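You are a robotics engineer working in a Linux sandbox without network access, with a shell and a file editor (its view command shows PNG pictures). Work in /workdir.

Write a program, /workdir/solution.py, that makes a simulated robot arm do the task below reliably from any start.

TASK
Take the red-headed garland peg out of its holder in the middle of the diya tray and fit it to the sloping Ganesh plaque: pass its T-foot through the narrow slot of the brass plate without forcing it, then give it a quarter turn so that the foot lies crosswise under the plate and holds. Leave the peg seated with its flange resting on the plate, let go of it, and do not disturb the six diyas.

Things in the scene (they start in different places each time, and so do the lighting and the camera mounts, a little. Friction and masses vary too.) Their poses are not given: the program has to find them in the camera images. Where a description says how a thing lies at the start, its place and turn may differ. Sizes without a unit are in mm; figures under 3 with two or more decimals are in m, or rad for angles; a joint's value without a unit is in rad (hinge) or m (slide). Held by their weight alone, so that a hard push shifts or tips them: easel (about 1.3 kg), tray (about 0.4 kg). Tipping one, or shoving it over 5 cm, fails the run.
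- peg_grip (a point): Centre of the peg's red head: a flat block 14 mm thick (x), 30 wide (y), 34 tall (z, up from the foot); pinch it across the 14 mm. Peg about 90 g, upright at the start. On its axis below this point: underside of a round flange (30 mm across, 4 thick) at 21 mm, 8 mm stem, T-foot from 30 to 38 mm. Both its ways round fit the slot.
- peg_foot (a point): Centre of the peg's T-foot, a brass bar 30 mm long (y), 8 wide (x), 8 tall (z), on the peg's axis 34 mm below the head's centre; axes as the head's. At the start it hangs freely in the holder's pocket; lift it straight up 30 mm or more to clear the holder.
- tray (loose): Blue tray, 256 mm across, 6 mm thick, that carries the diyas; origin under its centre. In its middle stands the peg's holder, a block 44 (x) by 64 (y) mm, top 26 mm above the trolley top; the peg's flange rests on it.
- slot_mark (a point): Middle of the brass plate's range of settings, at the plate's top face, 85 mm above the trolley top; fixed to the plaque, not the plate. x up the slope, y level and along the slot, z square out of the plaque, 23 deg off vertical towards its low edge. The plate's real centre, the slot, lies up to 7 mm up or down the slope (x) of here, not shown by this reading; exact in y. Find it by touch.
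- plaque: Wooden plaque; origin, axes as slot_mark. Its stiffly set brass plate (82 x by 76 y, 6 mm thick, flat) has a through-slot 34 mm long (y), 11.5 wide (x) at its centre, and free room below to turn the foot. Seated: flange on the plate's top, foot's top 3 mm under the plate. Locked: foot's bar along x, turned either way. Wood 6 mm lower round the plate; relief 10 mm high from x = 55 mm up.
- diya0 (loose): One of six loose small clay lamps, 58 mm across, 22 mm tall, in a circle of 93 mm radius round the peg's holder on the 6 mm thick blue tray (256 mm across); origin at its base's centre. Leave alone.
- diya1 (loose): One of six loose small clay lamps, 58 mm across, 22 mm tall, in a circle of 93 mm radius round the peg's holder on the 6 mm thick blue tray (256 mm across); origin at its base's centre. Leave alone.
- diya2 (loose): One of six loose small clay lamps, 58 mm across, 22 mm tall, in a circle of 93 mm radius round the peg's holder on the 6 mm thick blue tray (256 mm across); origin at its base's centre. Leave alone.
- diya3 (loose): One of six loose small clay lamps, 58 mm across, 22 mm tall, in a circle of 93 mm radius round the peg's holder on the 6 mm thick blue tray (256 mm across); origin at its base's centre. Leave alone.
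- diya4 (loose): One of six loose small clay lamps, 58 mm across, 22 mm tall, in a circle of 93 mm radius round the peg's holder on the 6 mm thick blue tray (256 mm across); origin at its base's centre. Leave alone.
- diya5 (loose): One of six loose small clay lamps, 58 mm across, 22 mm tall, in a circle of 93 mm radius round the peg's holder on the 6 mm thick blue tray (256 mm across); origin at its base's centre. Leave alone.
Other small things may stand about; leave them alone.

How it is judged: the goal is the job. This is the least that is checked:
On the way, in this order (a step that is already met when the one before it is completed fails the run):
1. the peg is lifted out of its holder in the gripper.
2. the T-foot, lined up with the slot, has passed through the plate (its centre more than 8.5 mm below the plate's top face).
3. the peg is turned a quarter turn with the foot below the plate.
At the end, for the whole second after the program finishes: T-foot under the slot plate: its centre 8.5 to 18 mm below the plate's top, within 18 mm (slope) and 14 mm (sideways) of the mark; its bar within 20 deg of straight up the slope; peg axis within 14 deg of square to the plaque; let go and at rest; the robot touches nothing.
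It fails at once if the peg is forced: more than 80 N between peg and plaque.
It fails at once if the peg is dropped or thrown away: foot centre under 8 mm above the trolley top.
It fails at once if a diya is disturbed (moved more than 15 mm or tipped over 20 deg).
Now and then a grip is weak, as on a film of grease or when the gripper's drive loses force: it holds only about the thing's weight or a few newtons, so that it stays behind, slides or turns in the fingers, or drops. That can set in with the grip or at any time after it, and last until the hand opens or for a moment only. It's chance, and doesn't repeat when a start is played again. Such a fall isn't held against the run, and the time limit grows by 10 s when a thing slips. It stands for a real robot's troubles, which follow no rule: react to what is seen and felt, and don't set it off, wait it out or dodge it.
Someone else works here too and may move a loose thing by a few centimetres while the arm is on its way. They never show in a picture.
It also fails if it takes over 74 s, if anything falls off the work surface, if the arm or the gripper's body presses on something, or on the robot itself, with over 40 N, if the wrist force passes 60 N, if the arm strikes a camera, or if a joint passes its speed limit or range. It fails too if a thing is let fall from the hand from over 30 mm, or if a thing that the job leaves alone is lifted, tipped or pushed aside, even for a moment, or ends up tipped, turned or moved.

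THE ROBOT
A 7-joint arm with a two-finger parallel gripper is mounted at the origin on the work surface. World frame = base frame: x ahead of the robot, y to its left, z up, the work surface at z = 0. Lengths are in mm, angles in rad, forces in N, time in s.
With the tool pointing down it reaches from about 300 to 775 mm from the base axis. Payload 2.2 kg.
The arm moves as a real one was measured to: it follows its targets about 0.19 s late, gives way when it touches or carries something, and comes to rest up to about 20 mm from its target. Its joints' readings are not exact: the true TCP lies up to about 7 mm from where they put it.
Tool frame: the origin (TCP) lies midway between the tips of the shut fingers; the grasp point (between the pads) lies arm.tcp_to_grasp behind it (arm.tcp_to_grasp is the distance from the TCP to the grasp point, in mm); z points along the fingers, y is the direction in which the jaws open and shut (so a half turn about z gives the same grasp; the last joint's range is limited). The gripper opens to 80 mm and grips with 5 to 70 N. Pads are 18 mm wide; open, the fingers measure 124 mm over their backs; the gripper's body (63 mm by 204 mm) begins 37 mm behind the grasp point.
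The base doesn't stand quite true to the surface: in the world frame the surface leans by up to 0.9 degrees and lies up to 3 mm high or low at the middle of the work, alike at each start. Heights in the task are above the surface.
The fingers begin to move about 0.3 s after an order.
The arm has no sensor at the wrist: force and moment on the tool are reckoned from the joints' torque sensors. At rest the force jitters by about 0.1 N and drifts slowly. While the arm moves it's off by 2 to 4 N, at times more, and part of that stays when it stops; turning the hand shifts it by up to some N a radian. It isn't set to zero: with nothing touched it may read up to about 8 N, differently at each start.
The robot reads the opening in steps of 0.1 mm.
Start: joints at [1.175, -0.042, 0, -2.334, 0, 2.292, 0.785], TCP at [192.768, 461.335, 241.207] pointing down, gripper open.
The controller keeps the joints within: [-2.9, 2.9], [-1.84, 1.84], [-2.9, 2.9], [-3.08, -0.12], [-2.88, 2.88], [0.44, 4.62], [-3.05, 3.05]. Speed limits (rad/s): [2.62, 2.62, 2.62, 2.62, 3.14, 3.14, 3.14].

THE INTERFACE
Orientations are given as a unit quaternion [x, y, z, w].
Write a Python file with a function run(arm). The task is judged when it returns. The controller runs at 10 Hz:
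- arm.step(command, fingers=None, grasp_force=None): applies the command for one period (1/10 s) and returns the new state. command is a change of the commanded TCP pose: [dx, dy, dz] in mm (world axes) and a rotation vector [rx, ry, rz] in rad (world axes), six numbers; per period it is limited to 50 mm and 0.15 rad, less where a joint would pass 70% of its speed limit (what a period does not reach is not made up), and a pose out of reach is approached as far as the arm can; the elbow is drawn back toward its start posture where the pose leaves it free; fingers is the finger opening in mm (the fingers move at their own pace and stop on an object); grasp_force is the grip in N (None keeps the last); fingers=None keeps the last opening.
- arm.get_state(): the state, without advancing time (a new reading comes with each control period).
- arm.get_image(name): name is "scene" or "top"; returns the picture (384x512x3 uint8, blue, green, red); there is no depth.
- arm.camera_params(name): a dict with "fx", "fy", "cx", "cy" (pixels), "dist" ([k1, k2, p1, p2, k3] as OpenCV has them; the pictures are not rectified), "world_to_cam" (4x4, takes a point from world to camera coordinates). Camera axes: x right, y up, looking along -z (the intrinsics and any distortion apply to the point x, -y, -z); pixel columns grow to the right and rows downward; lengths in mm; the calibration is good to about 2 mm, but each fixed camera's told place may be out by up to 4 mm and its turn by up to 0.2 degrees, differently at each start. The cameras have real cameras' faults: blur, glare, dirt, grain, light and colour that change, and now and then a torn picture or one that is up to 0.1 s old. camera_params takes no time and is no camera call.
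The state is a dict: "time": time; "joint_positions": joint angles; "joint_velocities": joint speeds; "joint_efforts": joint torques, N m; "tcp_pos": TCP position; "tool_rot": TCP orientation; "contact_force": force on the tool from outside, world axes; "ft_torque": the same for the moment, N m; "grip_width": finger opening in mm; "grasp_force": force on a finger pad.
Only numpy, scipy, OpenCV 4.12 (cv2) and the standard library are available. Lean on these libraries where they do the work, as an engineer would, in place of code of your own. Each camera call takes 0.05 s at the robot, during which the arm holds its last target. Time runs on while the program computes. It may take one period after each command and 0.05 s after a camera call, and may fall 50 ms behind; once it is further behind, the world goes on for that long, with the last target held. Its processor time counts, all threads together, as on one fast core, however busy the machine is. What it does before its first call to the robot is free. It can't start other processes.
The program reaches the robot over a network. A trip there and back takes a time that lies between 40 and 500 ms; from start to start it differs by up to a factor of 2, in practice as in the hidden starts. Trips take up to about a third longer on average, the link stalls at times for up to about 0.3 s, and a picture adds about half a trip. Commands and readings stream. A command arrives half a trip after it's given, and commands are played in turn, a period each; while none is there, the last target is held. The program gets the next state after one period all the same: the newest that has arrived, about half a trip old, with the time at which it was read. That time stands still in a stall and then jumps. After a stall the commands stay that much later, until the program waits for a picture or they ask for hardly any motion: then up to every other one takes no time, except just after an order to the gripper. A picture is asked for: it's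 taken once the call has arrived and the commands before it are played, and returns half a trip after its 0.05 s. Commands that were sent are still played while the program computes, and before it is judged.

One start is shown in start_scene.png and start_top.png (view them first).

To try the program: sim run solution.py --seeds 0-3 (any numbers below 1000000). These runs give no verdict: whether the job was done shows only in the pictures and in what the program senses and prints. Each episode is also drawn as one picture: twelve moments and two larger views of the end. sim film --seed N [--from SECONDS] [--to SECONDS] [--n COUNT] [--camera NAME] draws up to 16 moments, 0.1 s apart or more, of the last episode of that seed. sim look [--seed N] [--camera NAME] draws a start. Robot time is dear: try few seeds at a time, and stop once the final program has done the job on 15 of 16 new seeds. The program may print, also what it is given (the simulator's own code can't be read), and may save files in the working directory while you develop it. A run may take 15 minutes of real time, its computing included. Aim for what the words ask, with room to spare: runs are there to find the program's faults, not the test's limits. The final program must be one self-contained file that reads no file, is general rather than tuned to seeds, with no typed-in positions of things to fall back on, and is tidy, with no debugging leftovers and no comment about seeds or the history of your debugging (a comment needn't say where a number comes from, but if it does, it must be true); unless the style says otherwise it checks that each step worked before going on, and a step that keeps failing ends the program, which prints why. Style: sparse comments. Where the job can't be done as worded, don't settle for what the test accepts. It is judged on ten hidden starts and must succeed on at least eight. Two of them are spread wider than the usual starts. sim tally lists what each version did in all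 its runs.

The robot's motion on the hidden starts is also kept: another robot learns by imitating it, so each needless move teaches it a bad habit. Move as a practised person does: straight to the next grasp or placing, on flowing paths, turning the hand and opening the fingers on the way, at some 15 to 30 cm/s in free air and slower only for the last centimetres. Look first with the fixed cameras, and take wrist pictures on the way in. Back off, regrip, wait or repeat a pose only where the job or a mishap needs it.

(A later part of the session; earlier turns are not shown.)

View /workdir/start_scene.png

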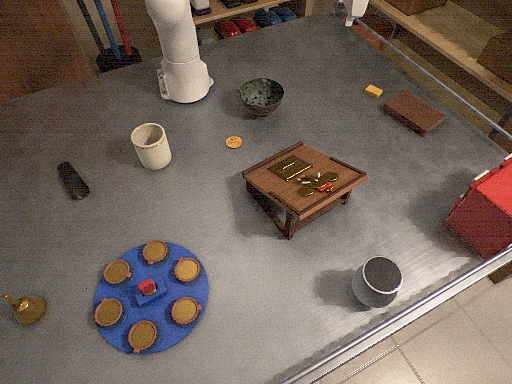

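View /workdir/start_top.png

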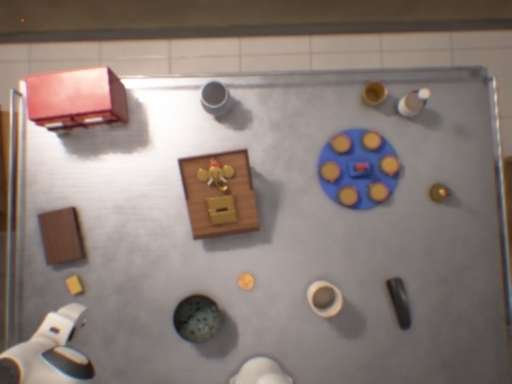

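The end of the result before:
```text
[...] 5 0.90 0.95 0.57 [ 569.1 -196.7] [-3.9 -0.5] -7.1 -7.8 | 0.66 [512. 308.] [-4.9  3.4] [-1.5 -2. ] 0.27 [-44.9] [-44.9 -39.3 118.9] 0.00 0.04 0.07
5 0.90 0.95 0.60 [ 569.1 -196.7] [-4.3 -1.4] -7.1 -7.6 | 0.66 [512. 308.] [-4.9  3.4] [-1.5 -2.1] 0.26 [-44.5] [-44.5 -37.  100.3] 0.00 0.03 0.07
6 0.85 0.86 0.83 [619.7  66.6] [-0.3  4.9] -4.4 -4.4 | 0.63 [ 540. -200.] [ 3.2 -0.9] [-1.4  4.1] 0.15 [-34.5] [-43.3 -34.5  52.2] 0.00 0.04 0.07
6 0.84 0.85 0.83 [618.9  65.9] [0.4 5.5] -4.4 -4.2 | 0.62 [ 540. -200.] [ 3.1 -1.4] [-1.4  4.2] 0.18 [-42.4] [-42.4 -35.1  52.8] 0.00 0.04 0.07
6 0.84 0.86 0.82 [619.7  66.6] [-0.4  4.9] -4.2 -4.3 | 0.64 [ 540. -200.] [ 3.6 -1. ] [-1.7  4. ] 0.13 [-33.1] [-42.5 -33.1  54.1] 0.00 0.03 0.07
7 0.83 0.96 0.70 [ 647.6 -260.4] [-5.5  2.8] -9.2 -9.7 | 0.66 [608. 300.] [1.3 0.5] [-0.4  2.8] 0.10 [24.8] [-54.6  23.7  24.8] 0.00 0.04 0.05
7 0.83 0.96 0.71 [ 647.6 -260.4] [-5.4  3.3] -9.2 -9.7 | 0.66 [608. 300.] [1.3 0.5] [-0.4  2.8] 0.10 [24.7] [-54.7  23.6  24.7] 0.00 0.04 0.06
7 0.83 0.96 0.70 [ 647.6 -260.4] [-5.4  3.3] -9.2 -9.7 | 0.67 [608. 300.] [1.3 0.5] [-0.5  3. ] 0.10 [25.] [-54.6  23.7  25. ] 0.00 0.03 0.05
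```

```bash
cd /workdir; cat vision.py > e1.py; cat >> e1.py <<'E'
import pickle
def run(arm):
    log=[];imgs=[]
    s=arm.get_state();C=dict(p=s['tcp_pos'].copy(),R=Rotation.from_quat(s['tool_rot']),s=s)
    print(arm.tcp_to_grasp)
    def go(p,R,n,tag,lin=False,**k):
        p0,R0=C['p'].copy(),C['R'];rv=(Rotation.from_matrix(R)*R0.inv()).as_rotvec()
        for i in range(1,n+1):
            u=i/n;u=u if lin else u*u*(3-2*u)
            pp=p0+(p-p0)*u;RR=Rotation.from_rotvec(rv*u)*R0
            s=arm.step(np.r_[pp-C['p'],(RR*C['R'].inv()).as_rotvec()],**k);C.update(p=pp,R=RR,s=s);k={}
            log.append(dict(s,cp=pp,cq=RR.as_quat(),tag=tag))
    def snap(): imgs.append((arm.get_image('scene'),arm.get_image('top'),arm.get_state()))
    top,sc=View(arm,'top'),View(arm,'scene')
    _,_,c,o,yaw=find_plaque(top,sc);S=(c+o)/2;A=plaque_axes(yaw)
    e,q=min(find_peg(top,sc)[2],key=lambda f:f[0]);P=np.r_[(q[:2]+q[2:4])/2,47];py=(q[4]+np.pi/2)%np.pi-np.pi/2
    G=np.array([[0,1,0],[1,0,0],[0,0,-1.]])
    Rg=rot('Z',py)@G
    go(P+[0,0,150],Rg,30,'a');go(P+[0,0,150],Rg,12,'aw');snap()
    go(P+[0,0,50],Rg,8,'b');go(P+[0,0,50],Rg,10,'bw');snap()
    off=P+[0,0,50]-C['s']['tcp_pos']
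    g=P+[0,0,3-arm.tcp_to_grasp]
    go(g+off,Rg,8,'c');go(g+off,Rg,8,'cw');snap()
    go(g+off,Rg,15,'grip',fingers=0,grasp_force=50);snap()
    go(g+off+[0,0,130],Rg,12,'lift');go(C['p'],Rg,8,'liftw');snap()
    h=S+A@[-20,0,41-arm.tcp_to_grasp+25];Ri=A@G
    go(h+[0,0,50],Ri,25,'tr');go(h,Ri,8,'dn');go(h,Ri,10,'dnw');snap()
    for d in([10,0,0],[-10,0,0],[0,10,0],[0,-10,0]):
        go(C['p']+A@d,Ri,10,'ramp',lin=True);go(C['p'],Ri,5,'rw')
    f0=C['s']['contact_force']
    for i in range(70):
        go(C['p']-A[:,2],Ri,1,'press')
        if (C['s']['contact_force']-f0)@A[:,2]>9:break
    go(C['p'],Ri,6,'pw');snap()
    go(C['p']+A@[34,0,0],Ri,34,'slide',lin=True);go(C['p'],Ri,6,'sw');snap()
    pickle.dump(dict(log=log,imgs=imgs,S=S,A=A,P=P,cam={n:arm.camera_params(n) for n in('scene','top')}),open(f'/workdir/data/e1_{int(S[0])}.pkl','wb'))
E
sim run e1.py --seeds 0-1; ls data pics
cat > pl.py <<'E'
import pickle,sys,numpy as np
from scipy.spatial.transform import Rotation as Ro
np.set_printoptions(precision=1,suppress=True,linewidth=200,formatter={'float':lambda x:f'{x:6.1f}'})
d=pickle.load(open(sys.argv[1],'rb'));A=np.eye(3);S=d['P']
for i,l in enumerate(d['log']):
    if l['tag']=='tr':A,S=d['A'],d['S']
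    if i%int(sys.argv[2]):continue
    print(f"{l['time']:5.2f} {l['tag']:5}",(l['cp']-S)@A,(l['tcp_pos']-S)@A,np.degrees((Ro.from_quat(l['tool_rot'])*Ro.from_quat(l['cq']).inv()).as_rotvec())@A,l['contact_force']@A,f"{l['grip_width']:.1f} {l['grasp_force']:.0f} {l['joint_positions'][6]:.2f}")
E
python3 pl.py $(ls data/e1_*|head -1) 2
```

```text
seed 0: ran (34.76 s, 0.05 s of it while the program computed)
  peaks (forces smoothed over 0.04 s; joint_speed as a share of its limit): {'wrist_N': 9.97, 'joint_speed': 0.49}
  printed:
    8.8
seed 1: ran (36.91 s)
  peaks (forces smoothed over 0.04 s; joint_speed as a share of its limit): {'wrist_N': 10.57, 'joint_speed': 0.26}
  printed:
    8.8
seed 0 drawn, picture: /workdir/pics/film_10_0.png
seed 1 drawn, picture: /workdir/pics/film_10_1.png
2 run
data:
e1_582.pkl
e1_630.pkl
s0.pkl
s1.pkl
s2.pkl
s3.pkl
s4.pkl
s5.pkl
s6.pkl
s7.pkl

pics:
film_10_0.png
film_10_1.png
 0.44 a     [-459.7  715.9  193.0] [-461.2  718.3  193.1] [   0.0   -0.0   -0.1] [   1.5    1.2   -2.3] 80.4 0 0.79
 0.65 a     [-448.3  698.2  191.9] [-461.1  718.1  193.0] [  -0.0    0.0   -1.2] [   1.4    1.6   -1.7] 80.4 0 0.79
 0.85 a     [-427.0  665.1  189.9] [-455.0  710.7  188.9] [  -0.5    0.3   -3.2] [   0.4    3.6   -1.4] 80.4 0 0.77
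 1.04 a     [-397.6  619.2  187.2] [-435.5  686.8  184.1] [  -1.2    0.7   -4.6] [  -1.3    4.2   -2.7] 80.4 0 0.69
 1.24 a     [-361.6  563.1  183.8] [-404.4  645.1  182.2] [  -1.3    0.9   -5.8] [  -1.2    3.7   -2.7] 80.4 0 0.55
 1.45 a     [-320.6  499.4  180.0] [-366.2  587.7  180.4] [  -1.3    1.0   -6.4] [  -0.5    3.2   -3.4] 80.4 0 0.38
 1.65 a     [-276.4  430.5  175.8] [-326.0  523.2  177.7] [  -1.2    1.0   -7.0] [   0.6    4.7   -4.7] 80.4 0 0.17
 1.85 a     [-230.6  359.1  171.5] [-284.4  453.4  174.9] [  -0.7    1.1   -7.3] [   0.2    3.2   -3.0] 80.4 0 -0.06
 2.05 a     [-184.7  287.7  167.3] [-248.3  381.2  172.8] [   0.6    1.0   -7.3] [  -0.9    2.8   -2.9] 80.4 0 -0.33
 2.24 a     [-140.5  218.9  163.1] [-211.6  311.8  172.4] [   1.1    0.4   -7.1] [  -2.1    3.3   -2.3] 80.4 0 -0.60
 2.45 a     [ -99.6  155.1  159.3] [-168.0  241.7  171.2] [   1.8   -0.2   -6.7] [  -2.7    3.4   -2.4] 80.4 0 -0.91
 2.65 a     [ -63.6   99.1  155.9] [-124.6  176.2  168.0] [   1.2   -1.4   -6.2] [  -2.9    2.6   -3.4] 80.4 0 -1.19
 2.85 a     [ -34.2   53.2  153.2] [ -87.2  116.6  164.0] [   0.0   -1.4   -5.4] [  -3.2    1.4   -2.9] 80.4 0 -1.39
 3.04 a     [ -12.9   20.1  151.2] [ -56.5   70.4  159.1] [  -0.7   -0.9   -4.4] [  -2.3    3.9   -2.0] 80.4 0 -1.52
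 3.24 a     [  -1.5    2.3  150.1] [ -31.6   32.9  153.4] [  -1.0   -0.3   -3.0] [  -3.2    1.8   -2.0] 80.4 0 -1.60
 3.44 aw    [   0.0   -0.0  150.0] [ -14.5    9.5  148.7] [  -0.9   -0.2   -1.8] [  -4.8    1.7   -2.6] 80.4 0 -1.64
 3.65 aw    [   0.0   -0.0  150.0] [  -5.4    2.6  145.7] [  -0.2   -0.4   -1.5] [  -4.3    1.2   -3.8] 80.4 0 -1.65
 3.84 aw    [   0.0   -0.0  150.0] [  -2.6    3.5  145.4] [   0.0   -0.5   -0.9] [  -4.7    0.4   -3.0] 80.4 0 -1.65
 4.05 aw    [   0.0    0.0  150.0] [  -1.6    3.3  144.6] [   0.1   -0.4   -0.2] [  -5.1    1.9   -2.4] 80.4 0 -1.65
 4.25 aw    [   0.0    0.0  150.0] [  -1.5    2.5  143.5] [   0.2   -0.3    0.2] [  -3.4    1.9   -1.7] 80.4 0 -1.65
 4.45 aw    [   0.0    0.0  150.0] [  -1.1    2.0  142.7] [   0.3   -0.3    0.7] [  -4.0    1.6   -3.1] 80.4 0 -1.65
 4.99 b     [   0.0    0.0  145.7] [  -0.4    1.4  141.8] [   0.4   -0.2    0.9] [  -4.6    1.5   -2.5] 80.4 0 -1.64
 5.18 b     [   0.0    0.0  118.4] [  -0.3    1.9  141.4] [   0.4   -0.2    0.9] [  -5.3    0.5   -1.7] 80.4 0 -1.64
 5.38 b     [   0.0    0.0   81.6] [  -1.6    3.0  131.1] [   0.8    0.3    0.9] [  -3.0    1.9    1.1] 80.4 0 -1.63
 5.58 b     [   0.0    0.0   54.3] [  -2.4    2.6   97.2] [   0.9    0.6    0.8] [  -3.8    0.7   -1.1] 80.4 0 -1.63
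 5.79 bw    [   0.0    0.0   50.0] [  -3.2    2.6   58.8] [   0.8    1.0    0.9] [  -2.8    1.6   -2.7] 80.4 0 -1.63
 5.99 bw    [   0.0    0.0   50.0] [  -3.9    2.8   44.2] [   0.8    1.1    0.9] [  -2.9    0.7   -1.6] 80.4 0 -1.63
 6.19 bw    [   0.0    0.0   50.0] [  -3.6    2.5   43.8] [   0.7    1.0    0.9] [  -2.8    1.3   -1.9] 80.4 0 -1.62
 6.38 bw    [   0.0    0.0   50.0] [  -3.5    2.4   43.4] [   0.7    1.0    0.9] [  -2.6    1.5   -1.7] 80.4 0 -1.62
 6.58 bw    [   0.0    0.0   50.0] [  -3.5    2.5   43.1] [   0.7    1.0    0.9] [  -2.8    1.5   -1.5] 80.4 0 -1.61
 7.13 c     [   0.1   -0.1   47.9] [  -3.5    2.4   42.5] [   0.8    1.0    0.8] [  -3.5    2.0   -1.6] 80.4 0 -1.60
 7.33 c     [   1.1   -0.8   34.6] [  -3.4    2.6   42.4] [   0.8    1.0    0.9] [  -3.2    1.6   -1.9] 80.4 0 -1.60
 7.53 c     [   2.4   -1.7   16.7] [  -3.2    2.6   39.5] [   0.8    0.9    0.8] [  -1.8    1.9   -0.6] 80.4 0 -1.60
 7.73 c     [   3.3   -2.3    3.4] [  -4.4    2.3   23.9] [   0.8    0.9    0.8] [  -2.6    2.1   -2.0] 80.4 0 -1.60
 7.93 cw    [   3.5   -2.4    1.3] [  -5.8    2.5    5.6] [   0.8    1.1    0.9] [  -2.3    1.3   -2.5] 80.4 0 -1.60
 8.12 cw    [   3.5   -2.4    1.3] [  -5.0    2.1   -1.4] [   0.8    1.2    0.9] [  -2.8    1.9   -1.0] 80.4 0 -1.59
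 8.32 cw    [   3.5   -2.4    1.3] [  -3.5    1.6   -0.5] [   0.7    1.0    0.9] [  -4.3    0.8   -0.8] 80.4 0 -1.59
 8.53 cw    [   3.5   -2.4    1.3] [  -3.1    1.4   -0.0] [   0.7    0.9    0.9] [  -4.3    1.1   -1.4] 80.4 0 -1.59
 9.07 grip  [   3.5   -2.4    1.3] [  -3.1    1.4   -0.2] [   0.7    0.9    0.9] [  -4.5    0.8   -1.4] 80.4 0 -1.58
 9.27 grip  [   3.5   -2.4    1.3] [  -3.1    1.4   -0.2] [   0.7    0.9    0.9] [  -4.5    0.9   -1.0] 80.4 0 -1.58
 9.45 grip  [   3.5   -2.4    1.3] [  -3.1    1.5   -0.2] [   0.7    1.0    0.9] [  -4.5    0.9   -1.3] 74.3 0 -1.58
 9.68 grip  [   3.5   -2.4    1.3] [  -3.1    1.4   -0.3] [   0.7    1.0    0.9] [  -4.5    0.5   -1.2] 52.4 0 -1.58
 9.88 grip  [   3.5   -2.4    1.3] [  -3.1    1.4   -0.3] [   0.7    1.0    0.9] [  -4.4    0.5   -1.2] 32.4 0 -1.58
10.07 grip  [   3.5   -2.4    1.3] [  -2.9    1.5   -0.2] [   0.7    0.9    0.9] [  -4.5    0.6   -1.9] 13.7 50 -1.58
10.28 grip  [   3.5   -2.4    1.3] [  -2.9    1.5   -0.2] [   0.7    0.9    0.9] [  -4.3    0.9   -1.1] 13.7 50 -1.58
10.47 grip  [   3.5   -2.4    1.3] [  -2.8    1.6   -0.2] [   0.7    0.9    0.9] [  -4.4    1.1   -0.9] 13.7 50 -1.58
11.02 lift  [   3.5   -2.4   11.0] [  -2.8    1.6   -0.2] [   0.7    0.9    0.9] [  -4.4    1.1   -1.3] 13.7 50 -1.57
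11.22 lift  [   3.5   -2.4   35.0] [  -1.8    1.0    0.9] [   0.6    0.8    0.9] [  -5.0    1.0   -4.1] 13.7 50 -1.57
11.42 lift  [   3.5   -2.4   66.3] [   3.0   -0.5   10.6] [   0.4    0.1    0.9] [  -4.1    1.8   -6.8] 13.7 50 -1.57
11.62 lift  [   3.5   -2.4   97.6] [   6.8   -1.2   38.2] [   0.3   -0.4    0.9] [  -3.6    1.3   -5.2] 13.7 50 -1.57
11.82 lift  [   3.5   -2.4  121.7] [   7.9   -2.4   75.7] [   0.3   -0.5    0.9] [  -2.7    1.0   -5.5] 13.7 50 -1.57
12.02 lift  [   3.5   -2.4  131.3] [   7.1   -2.1  103.8] [   0.3   -0.6    0.9] [  -3.7   -1.1   -5.7] 13.7 50 -1.57
12.22 liftw [   3.5   -2.4  131.3] [   6.2   -1.5  120.4] [   0.4   -0.6    0.9] [  -3.1    1.4   -5.1] 13.7 50 -1.57
12.43 liftw [   3.5   -2.4  131.3] [   5.7   -1.4  122.2] [   0.4   -0.5    0.9] [  -4.2    1.9   -4.9] 13.7 50 -1.57
12.62 liftw [   3.5   -2.4  131.3] [   5.6   -1.5  122.1] [   0.4   -0.5    0.9] [  -3.6    2.0   -4.9] 13.7 50 -1.57
12.82 liftw [   3.5   -2.4  131.3] [   5.5   -1.5  122.1] [   0.4   -0.5    0.9] [  -3.4    2.1   -4.8] 13.7 50 -1.57
13.36 tr    [ 232.7 -467.2    2.6] [ 235.0 -474.2   -8.4] [   0.9    0.1    1.3] [  -5.4    0.7   -2.6] 13.7 50 -1.57
13.55 tr    [ 220.8 -443.2    7.8] [ 235.0 -470.9   -8.6] [   1.3    1.2    2.6] [  -5.0   -0.6   -2.3] 13.7 50 -1.55
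13.76 tr    [ 202.6 -406.7   15.6] [ 228.4 -454.5   -7.6] [   1.8    2.9    3.8] [  -3.4   -1.7   -3.7] 13.7 50 -1.51
13.95 tr    [ 179.7 -360.8   25.5] [ 217.3 -424.0   -3.2] [   2.0    3.8    5.2] [  -4.8   -1.8   -1.3] 13.7 50 -1.43
14.16 tr    [ 153.5 -308.3   36.8] [ 197.6 -375.8    5.5] [   2.0    4.3    6.1] [  -2.9   -1.6   -2.5] 13.7 50 -1.30
14.36 tr    [ 125.4 -252.2   48.9] [ 172.1 -321.8   16.9] [   2.2    4.7    6.5] [  -2.6   -0.5   -2.7] 13.7 50 -1.14
14.55 tr    [  97.0 -195.3   61.2] [ 144.0 -267.6   29.4] [   2.0    5.0    7.0] [  -3.5   -1.2   -3.4] 13.7 50 -0.95
14.76 tr    [  69.7 -140.6   72.9] [ 111.1 -206.6   44.0] [   1.6    4.9    6.9] [  -2.5   -0.0   -4.6] 13.7 50 -0.69
14.96 tr    [  45.0  -91.0   83.6] [  79.7 -150.1   58.0] [   1.2    4.6    6.6] [  -2.9    0.8   -3.2] 13.7 50 -0.40
15.16 tr    [  24.2  -49.5   92.6] [  51.3 -100.0   70.8] [   0.7    4.1    5.9] [  -2.1   -1.0   -4.6] 13.7 50 -0.11
15.36 tr    [   9.0  -18.9   99.2] [  25.5  -57.8   82.2] [   0.6    3.3    4.7] [  -1.8    0.5   -4.5] 13.7 50 0.13
15.56 tr    [   0.6   -2.2  102.7] [   4.4  -26.1   92.7] [   1.2    2.4    3.2] [  -0.6    0.4   -4.9] 13.7 50 0.32
15.76 dn    [  -1.3    0.0  101.2] [  -6.4   -6.8  100.9] [   1.4    1.4    1.5] [  -1.4    2.2   -4.9] 13.7 50 0.42
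15.96 dn    [  -6.6    0.0   88.7] [  -8.8   -1.1  102.3] [   1.3    1.1    0.8] [  -2.1    2.1   -3.1] 13.7 50 0.45
16.16 dn    [ -13.8    0.0   71.8] [ -10.7   -4.9   94.3] [   0.4    1.1    0.6] [  -1.6    2.4   -2.7] 13.7 50 0.47
16.36 dn    [ -19.2    0.0   59.2] [ -17.5   -7.0   79.4] [  -0.3    1.3    0.5] [  -1.9    1.2   -1.7] 13.7 50 0.49
16.56 dnw   [ -20.0    0.0   57.2] [ -24.6   -6.9   63.5] [  -0.4    1.4    0.5] [  -0.7    2.4   -3.2] 13.7 50 0.52
16.76 dnw   [ -20.0    0.0   57.2] [ -27.1   -6.3   55.7] [  -0.5    1.4    0.6] [  -2.6    2.4   -3.4] 13.7 50 0.52
16.95 dnw   [ -20.0    0.0   57.2] [ -25.9   -5.5   55.8] [  -0.5    1.2    0.6] [  -1.9    0.8   -4.4] 13.7 50 0.52
17.16 dnw   [ -20.0    0.0   57.2] [ -25.3   -5.3   56.2] [  -0.5    1.1    0.7] [  -1.9    1.1   -3.7] 13.7 50 0.52
17.36 dnw   [ -20.0    0.0   57.2] [ -24.8   -5.3   56.4] [  -0.6    0.9    0.7] [  -2.1    0.8   -4.2] 13.7 50 0.52
17.89 ramp  [ -19.0    0.0   57.2] [ -24.3   -5.2   56.8] [  -0.6    0.7    0.8] [  -3.5    0.3   -5.1] 13.7 50 0.52
18.09 ramp  [ -17.0   -0.0   57.2] [ -23.9   -5.4   56.8] [  -0.6    0.7    0.8] [  -2.9    0.8   -4.6] 13.7 50 0.52
18.29 ramp  [ -15.0   -0.0   57.2] [ -22.7   -6.0   56.8] [  -0.7    0.6    0.7] [  -2.8    1.1   -5.3] 13.7 50 0.52
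18.48 ramp  [ -13.0    0.0   57.2] [ -20.7   -6.2   57.2] [  -0.6    0.5    0.5] [  -2.1    0.8   -4.3] 13.7 50 0.52
18.69 ramp  [ -11.0   -0.0   57.2] [ -18.9   -6.0   57.3] [  -0.6    0.4    0.2] [  -3.3    1.5   -4.1] 13.7 50 0.52
18.89 rw    [ -10.0   -0.0   57.2] [ -17.3   -5.7   57.2] [  -0.6    0.4   -0.2] [  -2.3    0.9   -4.6] 13.7 50 0.52
19.09 rw    [ -10.0   -0.0   57.2] [ -15.8   -5.6   57.1] [  -0.6    0.4   -0.5] [  -1.7    0.9   -4.9] 13.7 50 0.52
19.28 rw    [ -10.0   -0.0   57.2] [ -15.7   -5.5   57.0] [  -0.6    0.3   -0.6] [  -2.2    1.5   -4.8] 13.7 50 0.52
19.48 ramp  [ -12.0   -0.0   57.2] [ -15.9   -5.3   57.0] [  -0.6    0.3   -0.6] [  -2.3    1.3   -4.9] 13.7 50 0.52
19.69 ramp  [ -14.0    0.0   57.2] [ -16.4   -5.0   57.0] [  -0.7    0.3   -0.6] [  -1.3    1.6   -3.9] 13.7 50 0.52
19.89 ramp  [ -16.0   -0.0   57.2] [ -17.5   -4.2   56.7] [  -0.7    0.3   -0.4] [  -1.2    1.6   -4.0] 13.7 50 0.52
20.09 ramp  [ -18.0    0.0   57.2] [ -18.5   -3.5   56.5] [  -0.8    0.2   -0.2] [  -0.7    2.5   -3.5] 13.7 50 0.52
20.29 ramp  [ -20.0    0.0   57.2] [ -19.4   -2.7   56.3] [  -0.8    0.2   -0.1] [  -0.7    1.4   -3.9] 13.7 50 0.52
20.49 rw    [ -20.0    0.0   57.2] [ -20.3   -1.9   56.1] [  -0.8    0.1    0.1] [   0.3    1.0   -4.6] 13.7 50 0.52
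20.69 rw    [ -20.0    0.0   57.2] [ -20.8   -1.5   56.0] [  -0.8    0.1    0.1] [   0.6    1.3   -4.8] 13.7 50 0.52
20.89 ramp  [ -20.0    1.0   57.2] [ -20.7   -1.5   55.9] [  -0.8    0.1    0.1] [   0.3    1.2   -4.4] 13.7 50 0.52
21.09 ramp  [ -20.0    3.0   57.2] [ -20.8   -1.3   56.0] [  -0.8    0.1    0.0] [   0.3    1.0   -4.5] 13.7 50 0.52
21.29 ramp  [ -20.0    5.0   57.2] [ -22.0   -0.3   56.2] [  -0.8    0.2   -0.1] [  -0.4    1.7   -3.8] 13.7 50 0.52
21.49 ramp  [ -20.0    7.0   57.2] [ -23.1    1.0   56.5] [  -0.7    0.2   -0.1] [  -0.8    2.2   -4.0] 13.7 50 0.52
21.69 ramp  [ -20.0    9.0   57.2] [ -24.2    2.1   56.7] [  -0.6    0.3   -0.2] [  -0.7    1.8   -5.0] 13.7 50 0.52
21.89 rw    [ -20.0   10.0   57.2] [ -25.3    3.2   57.0] [  -0.6    0.4   -0.2] [   0.0    1.6   -4.5] 13.7 50 0.52
22.09 rw    [ -20.0   10.0   57.2] [ -25.7    4.4   57.2] [  -0.5    0.4   -0.3] [  -0.9    1.6   -3.9] 13.7 50 0.52
22.29 rw    [ -20.0   10.0   57.2] [ -25.6    4.6   57.0] [  -0.5    0.4   -0.3] [  -1.0    1.6   -4.1] 13.7 50 0.52
22.49 ramp  [ -20.0    8.0   57.2] [ -25.6    4.5   56.9] [  -0.6    0.4   -0.4] [  -1.1    1.9   -4.0] 13.7 50 0.52
22.68 ramp  [ -20.0    6.0   57.2] [ -25.0    4.0   56.9] [  -0.6    0.3   -0.4] [  -1.6    1.8   -4.6] 13.7 50 0.52
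22.89 ramp  [ -20.0    4.0   57.2] [ -23.9    2.8   56.6] [  -0.7    0.3   -0.5] [  -1.8    3.7   -4.0] 13.7 50 0.52
23.08 ramp  [ -20.0    2.0   57.2] [ -22.8    1.9   56.4] [  -0.8    0.2   -0.6] [  -1.3    1.8   -3.7] 13.7 50 0.52
23.29 ramp  [ -20.0    0.0   57.2] [ -21.7    0.9   56.1] [  -0.8    0.1   -0.7] [  -2.9    3.0   -3.6] 13.7 50 0.52
23.49 rw    [ -20.0    0.0   57.2] [ -20.8    0.0   55.8] [  -0.8    0.1   -0.8] [  -2.6    3.4   -3.3] 13.7 50 0.52
23.69 rw    [ -20.0    0.0   57.2] [ -20.6   -0.5   55.5] [  -0.8    0.1   -0.8] [  -2.4    2.2   -3.4] 13.7 50 0.52
23.88 press [ -20.0   -0.0   56.2] [ -20.7   -0.5   55.6] [  -0.8    0.0   -0.8] [  -2.3    2.2   -3.9] 13.7 50 0.52
24.06 press [ -20.0   -0.0   54.2] [ -20.7   -0.5   55.6] [  -0.8    0.0   -0.8] [  -2.4    2.2   -4.3] 13.7 50 0.52
24.06 press [ -20.0   -0.0   52.2] [ -20.7   -0.5   55.6] [  -0.8    0.0   -0.8] [  -2.4    2.2   -4.3] 13.7 50 0.52
24.49 press [ -20.0   -0.0   50.2] [ -21.4   -1.2   52.7] [  -0.8    0.1   -0.8] [  -1.2    1.5   -2.6] 13.7 50 0.52
24.68 press [ -20.0   -0.0   48.2] [ -21.6   -1.5   51.6] [  -0.8    0.1   -0.8] [  -1.7    2.4   -1.6] 13.7 50 0.52
24.89 press [ -20.0   -0.0   46.2] [ -22.0   -2.0   49.7] [  -0.8    0.1   -0.8] [  -2.6    2.2   -2.1] 13.7 50 0.52
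25.09 press [ -20.0   -0.0   44.2] [ -22.7   -2.4   47.7] [  -0.8    0.1   -0.8] [  -1.6    2.1   -2.8] 13.7 50 0.52
25.28 press [ -20.0   -0.0   42.2] [ -23.2   -2.8   45.9] [  -0.8    0.2   -0.8] [  -1.6    1.9   -2.8] 13.7 50 0.52
25.48 press [ -20.0   -0.0   40.2] [ -23.7   -3.3   44.0] [  -0.8    0.2   -0.8] [  -0.8    2.2   -2.3] 13.7 50 0.52
25.69 press [ -20.0   -0.0   38.2] [ -24.2   -3.7   42.1] [  -0.8    0.3   -0.8] [  -0.6    2.0   -1.8] 13.7 50 0.52
25.88 press [ -20.0   -0.0   36.2] [ -24.7   -4.1   40.4] [  -0.7    0.3   -0.8] [  -1.0    2.0   -1.3] 13.7 50 0.52
26.09 press [ -20.0   -0.0   34.2] [ -25.2   -4.5   38.5] [  -0.7    0.4   -0.9] [  -0.1    2.0   -1.0] 13.7 50 0.52
26.29 press [ -20.0   -0.0   32.2] [ -25.8   -5.0   36.6] [  -0.7    0.4   -0.8] [  -1.2    1.7   -2.6] 13.7 50 0.52
26.49 press [ -20.0   -0.0   30.2] [ -26.2   -5.4   34.8] [  -0.7    0.5   -0.9] [  -1.5    0.8   -2.0] 13.7 50 0.52
26.69 press [ -20.0   -0.0   28.2] [ -26.2   -5.4   32.9] [  -0.7    0.5   -0.9] [  -2.2    0.9   -2.5] 13.7 50 0.51
26.89 press [ -20.0   -0.0   26.2] [ -25.9   -4.9   32.6] [  -0.6    0.5   -0.9] [  -2.1   -0.3   -0.6] 13.7 50 0.51
26.92 press [ -20.0   -0.0   24.2] [ -25.9   -4.7   32.6] [  -0.6    0.5   -0.9] [  -2.0   -0.3   -0.9] 13.7 50 0.51
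27.29 press [ -20.0   -0.0   22.2] [ -25.5   -4.2   32.5] [  -0.4    0.4   -0.9] [  -1.9    0.1    0.6] 13.7 50 0.51
27.48 press [ -20.0   -0.0   20.2] [ -25.3   -3.9   32.4] [  -0.4    0.4   -0.9] [  -2.0   -0.1    2.3] 13.7 50 0.50
27.68 press [ -20.0   -0.0   18.2] [ -25.1   -3.5   32.4] [  -0.3    0.4   -0.9] [  -2.7   -0.2    3.6] 13.7 50 0.50
27.88 press [ -20.0   -0.0   16.2] [ -24.8   -3.1   32.3] [  -0.2    0.4   -0.9] [  -3.3   -0.4    5.4] 13.7 50 0.50
28.09 pw    [ -20.0   -0.0   16.2] [ -24.6   -2.7   32.3] [  -0.1    0.4   -0.9] [  -3.2   -0.9    6.8] 13.7 50 0.50
28.29 pw    [ -20.0   -0.0   16.2] [ -24.1   -2.3   32.0] [   0.0    0.4   -1.0] [  -3.2   -0.3    7.3] 13.7 50 0.49
28.42 pw    [ -20.0   -0.0   16.2] [ -23.3   -2.0   31.7] [   0.1    0.3   -1.0] [  -2.4   -0.2    7.3] 13.7 50 0.49
29.27 slide [ -18.0   -0.0   16.2] [ -22.8   -1.7   31.5] [   0.1    0.3   -1.0] [  -2.2   -0.1    6.9] 13.7 50 0.48
29.48 slide [ -16.0   -0.0   16.2] [ -22.3   -1.6   31.4] [   0.1    0.3   -1.0] [  -2.4    0.1    5.9] 13.7 50 0.48
29.68 slide [ -14.0   -0.0   16.2] [ -21.1   -1.2   30.9] [   0.1    0.3   -0.9] [  -3.3    0.4    5.1] 13.7 50 0.47
29.88 slide [ -12.0   -0.0   16.2] [ -19.7   -0.7   30.4] [   0.1    0.3   -0.9] [  -4.0    1.6    5.6] 13.7 50 0.47
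30.07 slide [ -10.0   -0.0   16.2] [ -18.4   -0.4   29.8] [   0.2    0.3   -0.9] [  -3.4    0.8    5.1] 13.7 50 0.46
30.15 slide [  -8.0   -0.0   16.2] [ -17.9   -0.2   29.7] [   0.2    0.3   -0.9] [  -3.3    1.3    5.5] 13.7 50 0.46
30.48 slide [  -6.0   -0.0   16.2] [ -16.0    0.2   28.9] [   0.2    0.3   -0.8] [  -2.7    1.4    4.2] 13.7 50 0.45
30.67 slide [  -4.0   -0.0   16.2] [ -15.2    0.4   28.6] [   0.2    0.3   -0.8] [  -3.1    1.4    4.4] 13.7 50 0.44
30.87 slide [  -2.0   -0.0   16.2] [ -13.9    0.7   28.2] [   0.2    0.2   -0.8] [  -2.8    1.3    5.0] 13.7 50 0.44
31.07 slide [  -0.0   -0.0   16.2] [ -12.2    1.3   28.0] [   0.3    0.2   -0.8] [  -3.7    0.7    4.2] 13.7 50 0.43
31.27 slide [   2.0   -0.0   16.2] [ -10.4    1.8   28.0] [   0.4    0.1   -0.7] [  -2.9    1.3    2.7] 13.7 50 0.43
31.47 slide [   4.0   -0.0   16.2] [  -8.3    2.2   28.1] [   0.4    0.1   -0.7] [  -3.9    1.7    3.2] 13.7 50 0.42
31.67 slide [   6.0   -0.0   16.2] [  -6.0    2.3   28.1] [   0.5   -0.0   -0.7] [  -3.8    1.5    3.8] 13.7 50 0.41
31.82 slide [   8.0   -0.0   16.2] [  -4.3    2.4   28.1] [   0.6   -0.1   -0.7] [  -3.9    1.6    4.2] 13.7 50 0.41
32.08 slide [  10.0   -0.0   16.2] [  -1.4    2.5   28.1] [   0.7   -0.2   -0.7] [  -3.3    2.1    3.7] 13.7 50 0.40
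32.27 slide [  12.0   -0.0   16.2] [   0.9    2.5   28.2] [   0.7   -0.2   -0.7] [  -3.7    2.0    4.1] 13.7 50 0.40
32.48 slide [  14.0   -0.0   16.2] [   3.2    2.5   28.2] [   0.8   -0.3   -0.7] [  -4.7    2.1    3.3] 13.7 50 0.39
32.67 sw    [  14.0   -0.0   16.2] [   5.5    2.5   28.2] [   0.8   -0.4   -0.7] [  -4.1    0.8    4.1] 13.7 50 0.39
32.88 sw    [  14.0   -0.0   16.2] [   7.4    2.5   28.2] [   0.9   -0.4   -0.7] [  -5.1    1.1    5.3] 13.7 50 0.38
33.07 sw    [  14.0   -0.0   16.2] [   7.9    2.5   28.2] [   0.9   -0.5   -0.7] [  -5.1    1.0    5.9] 13.7 50 0.38
```

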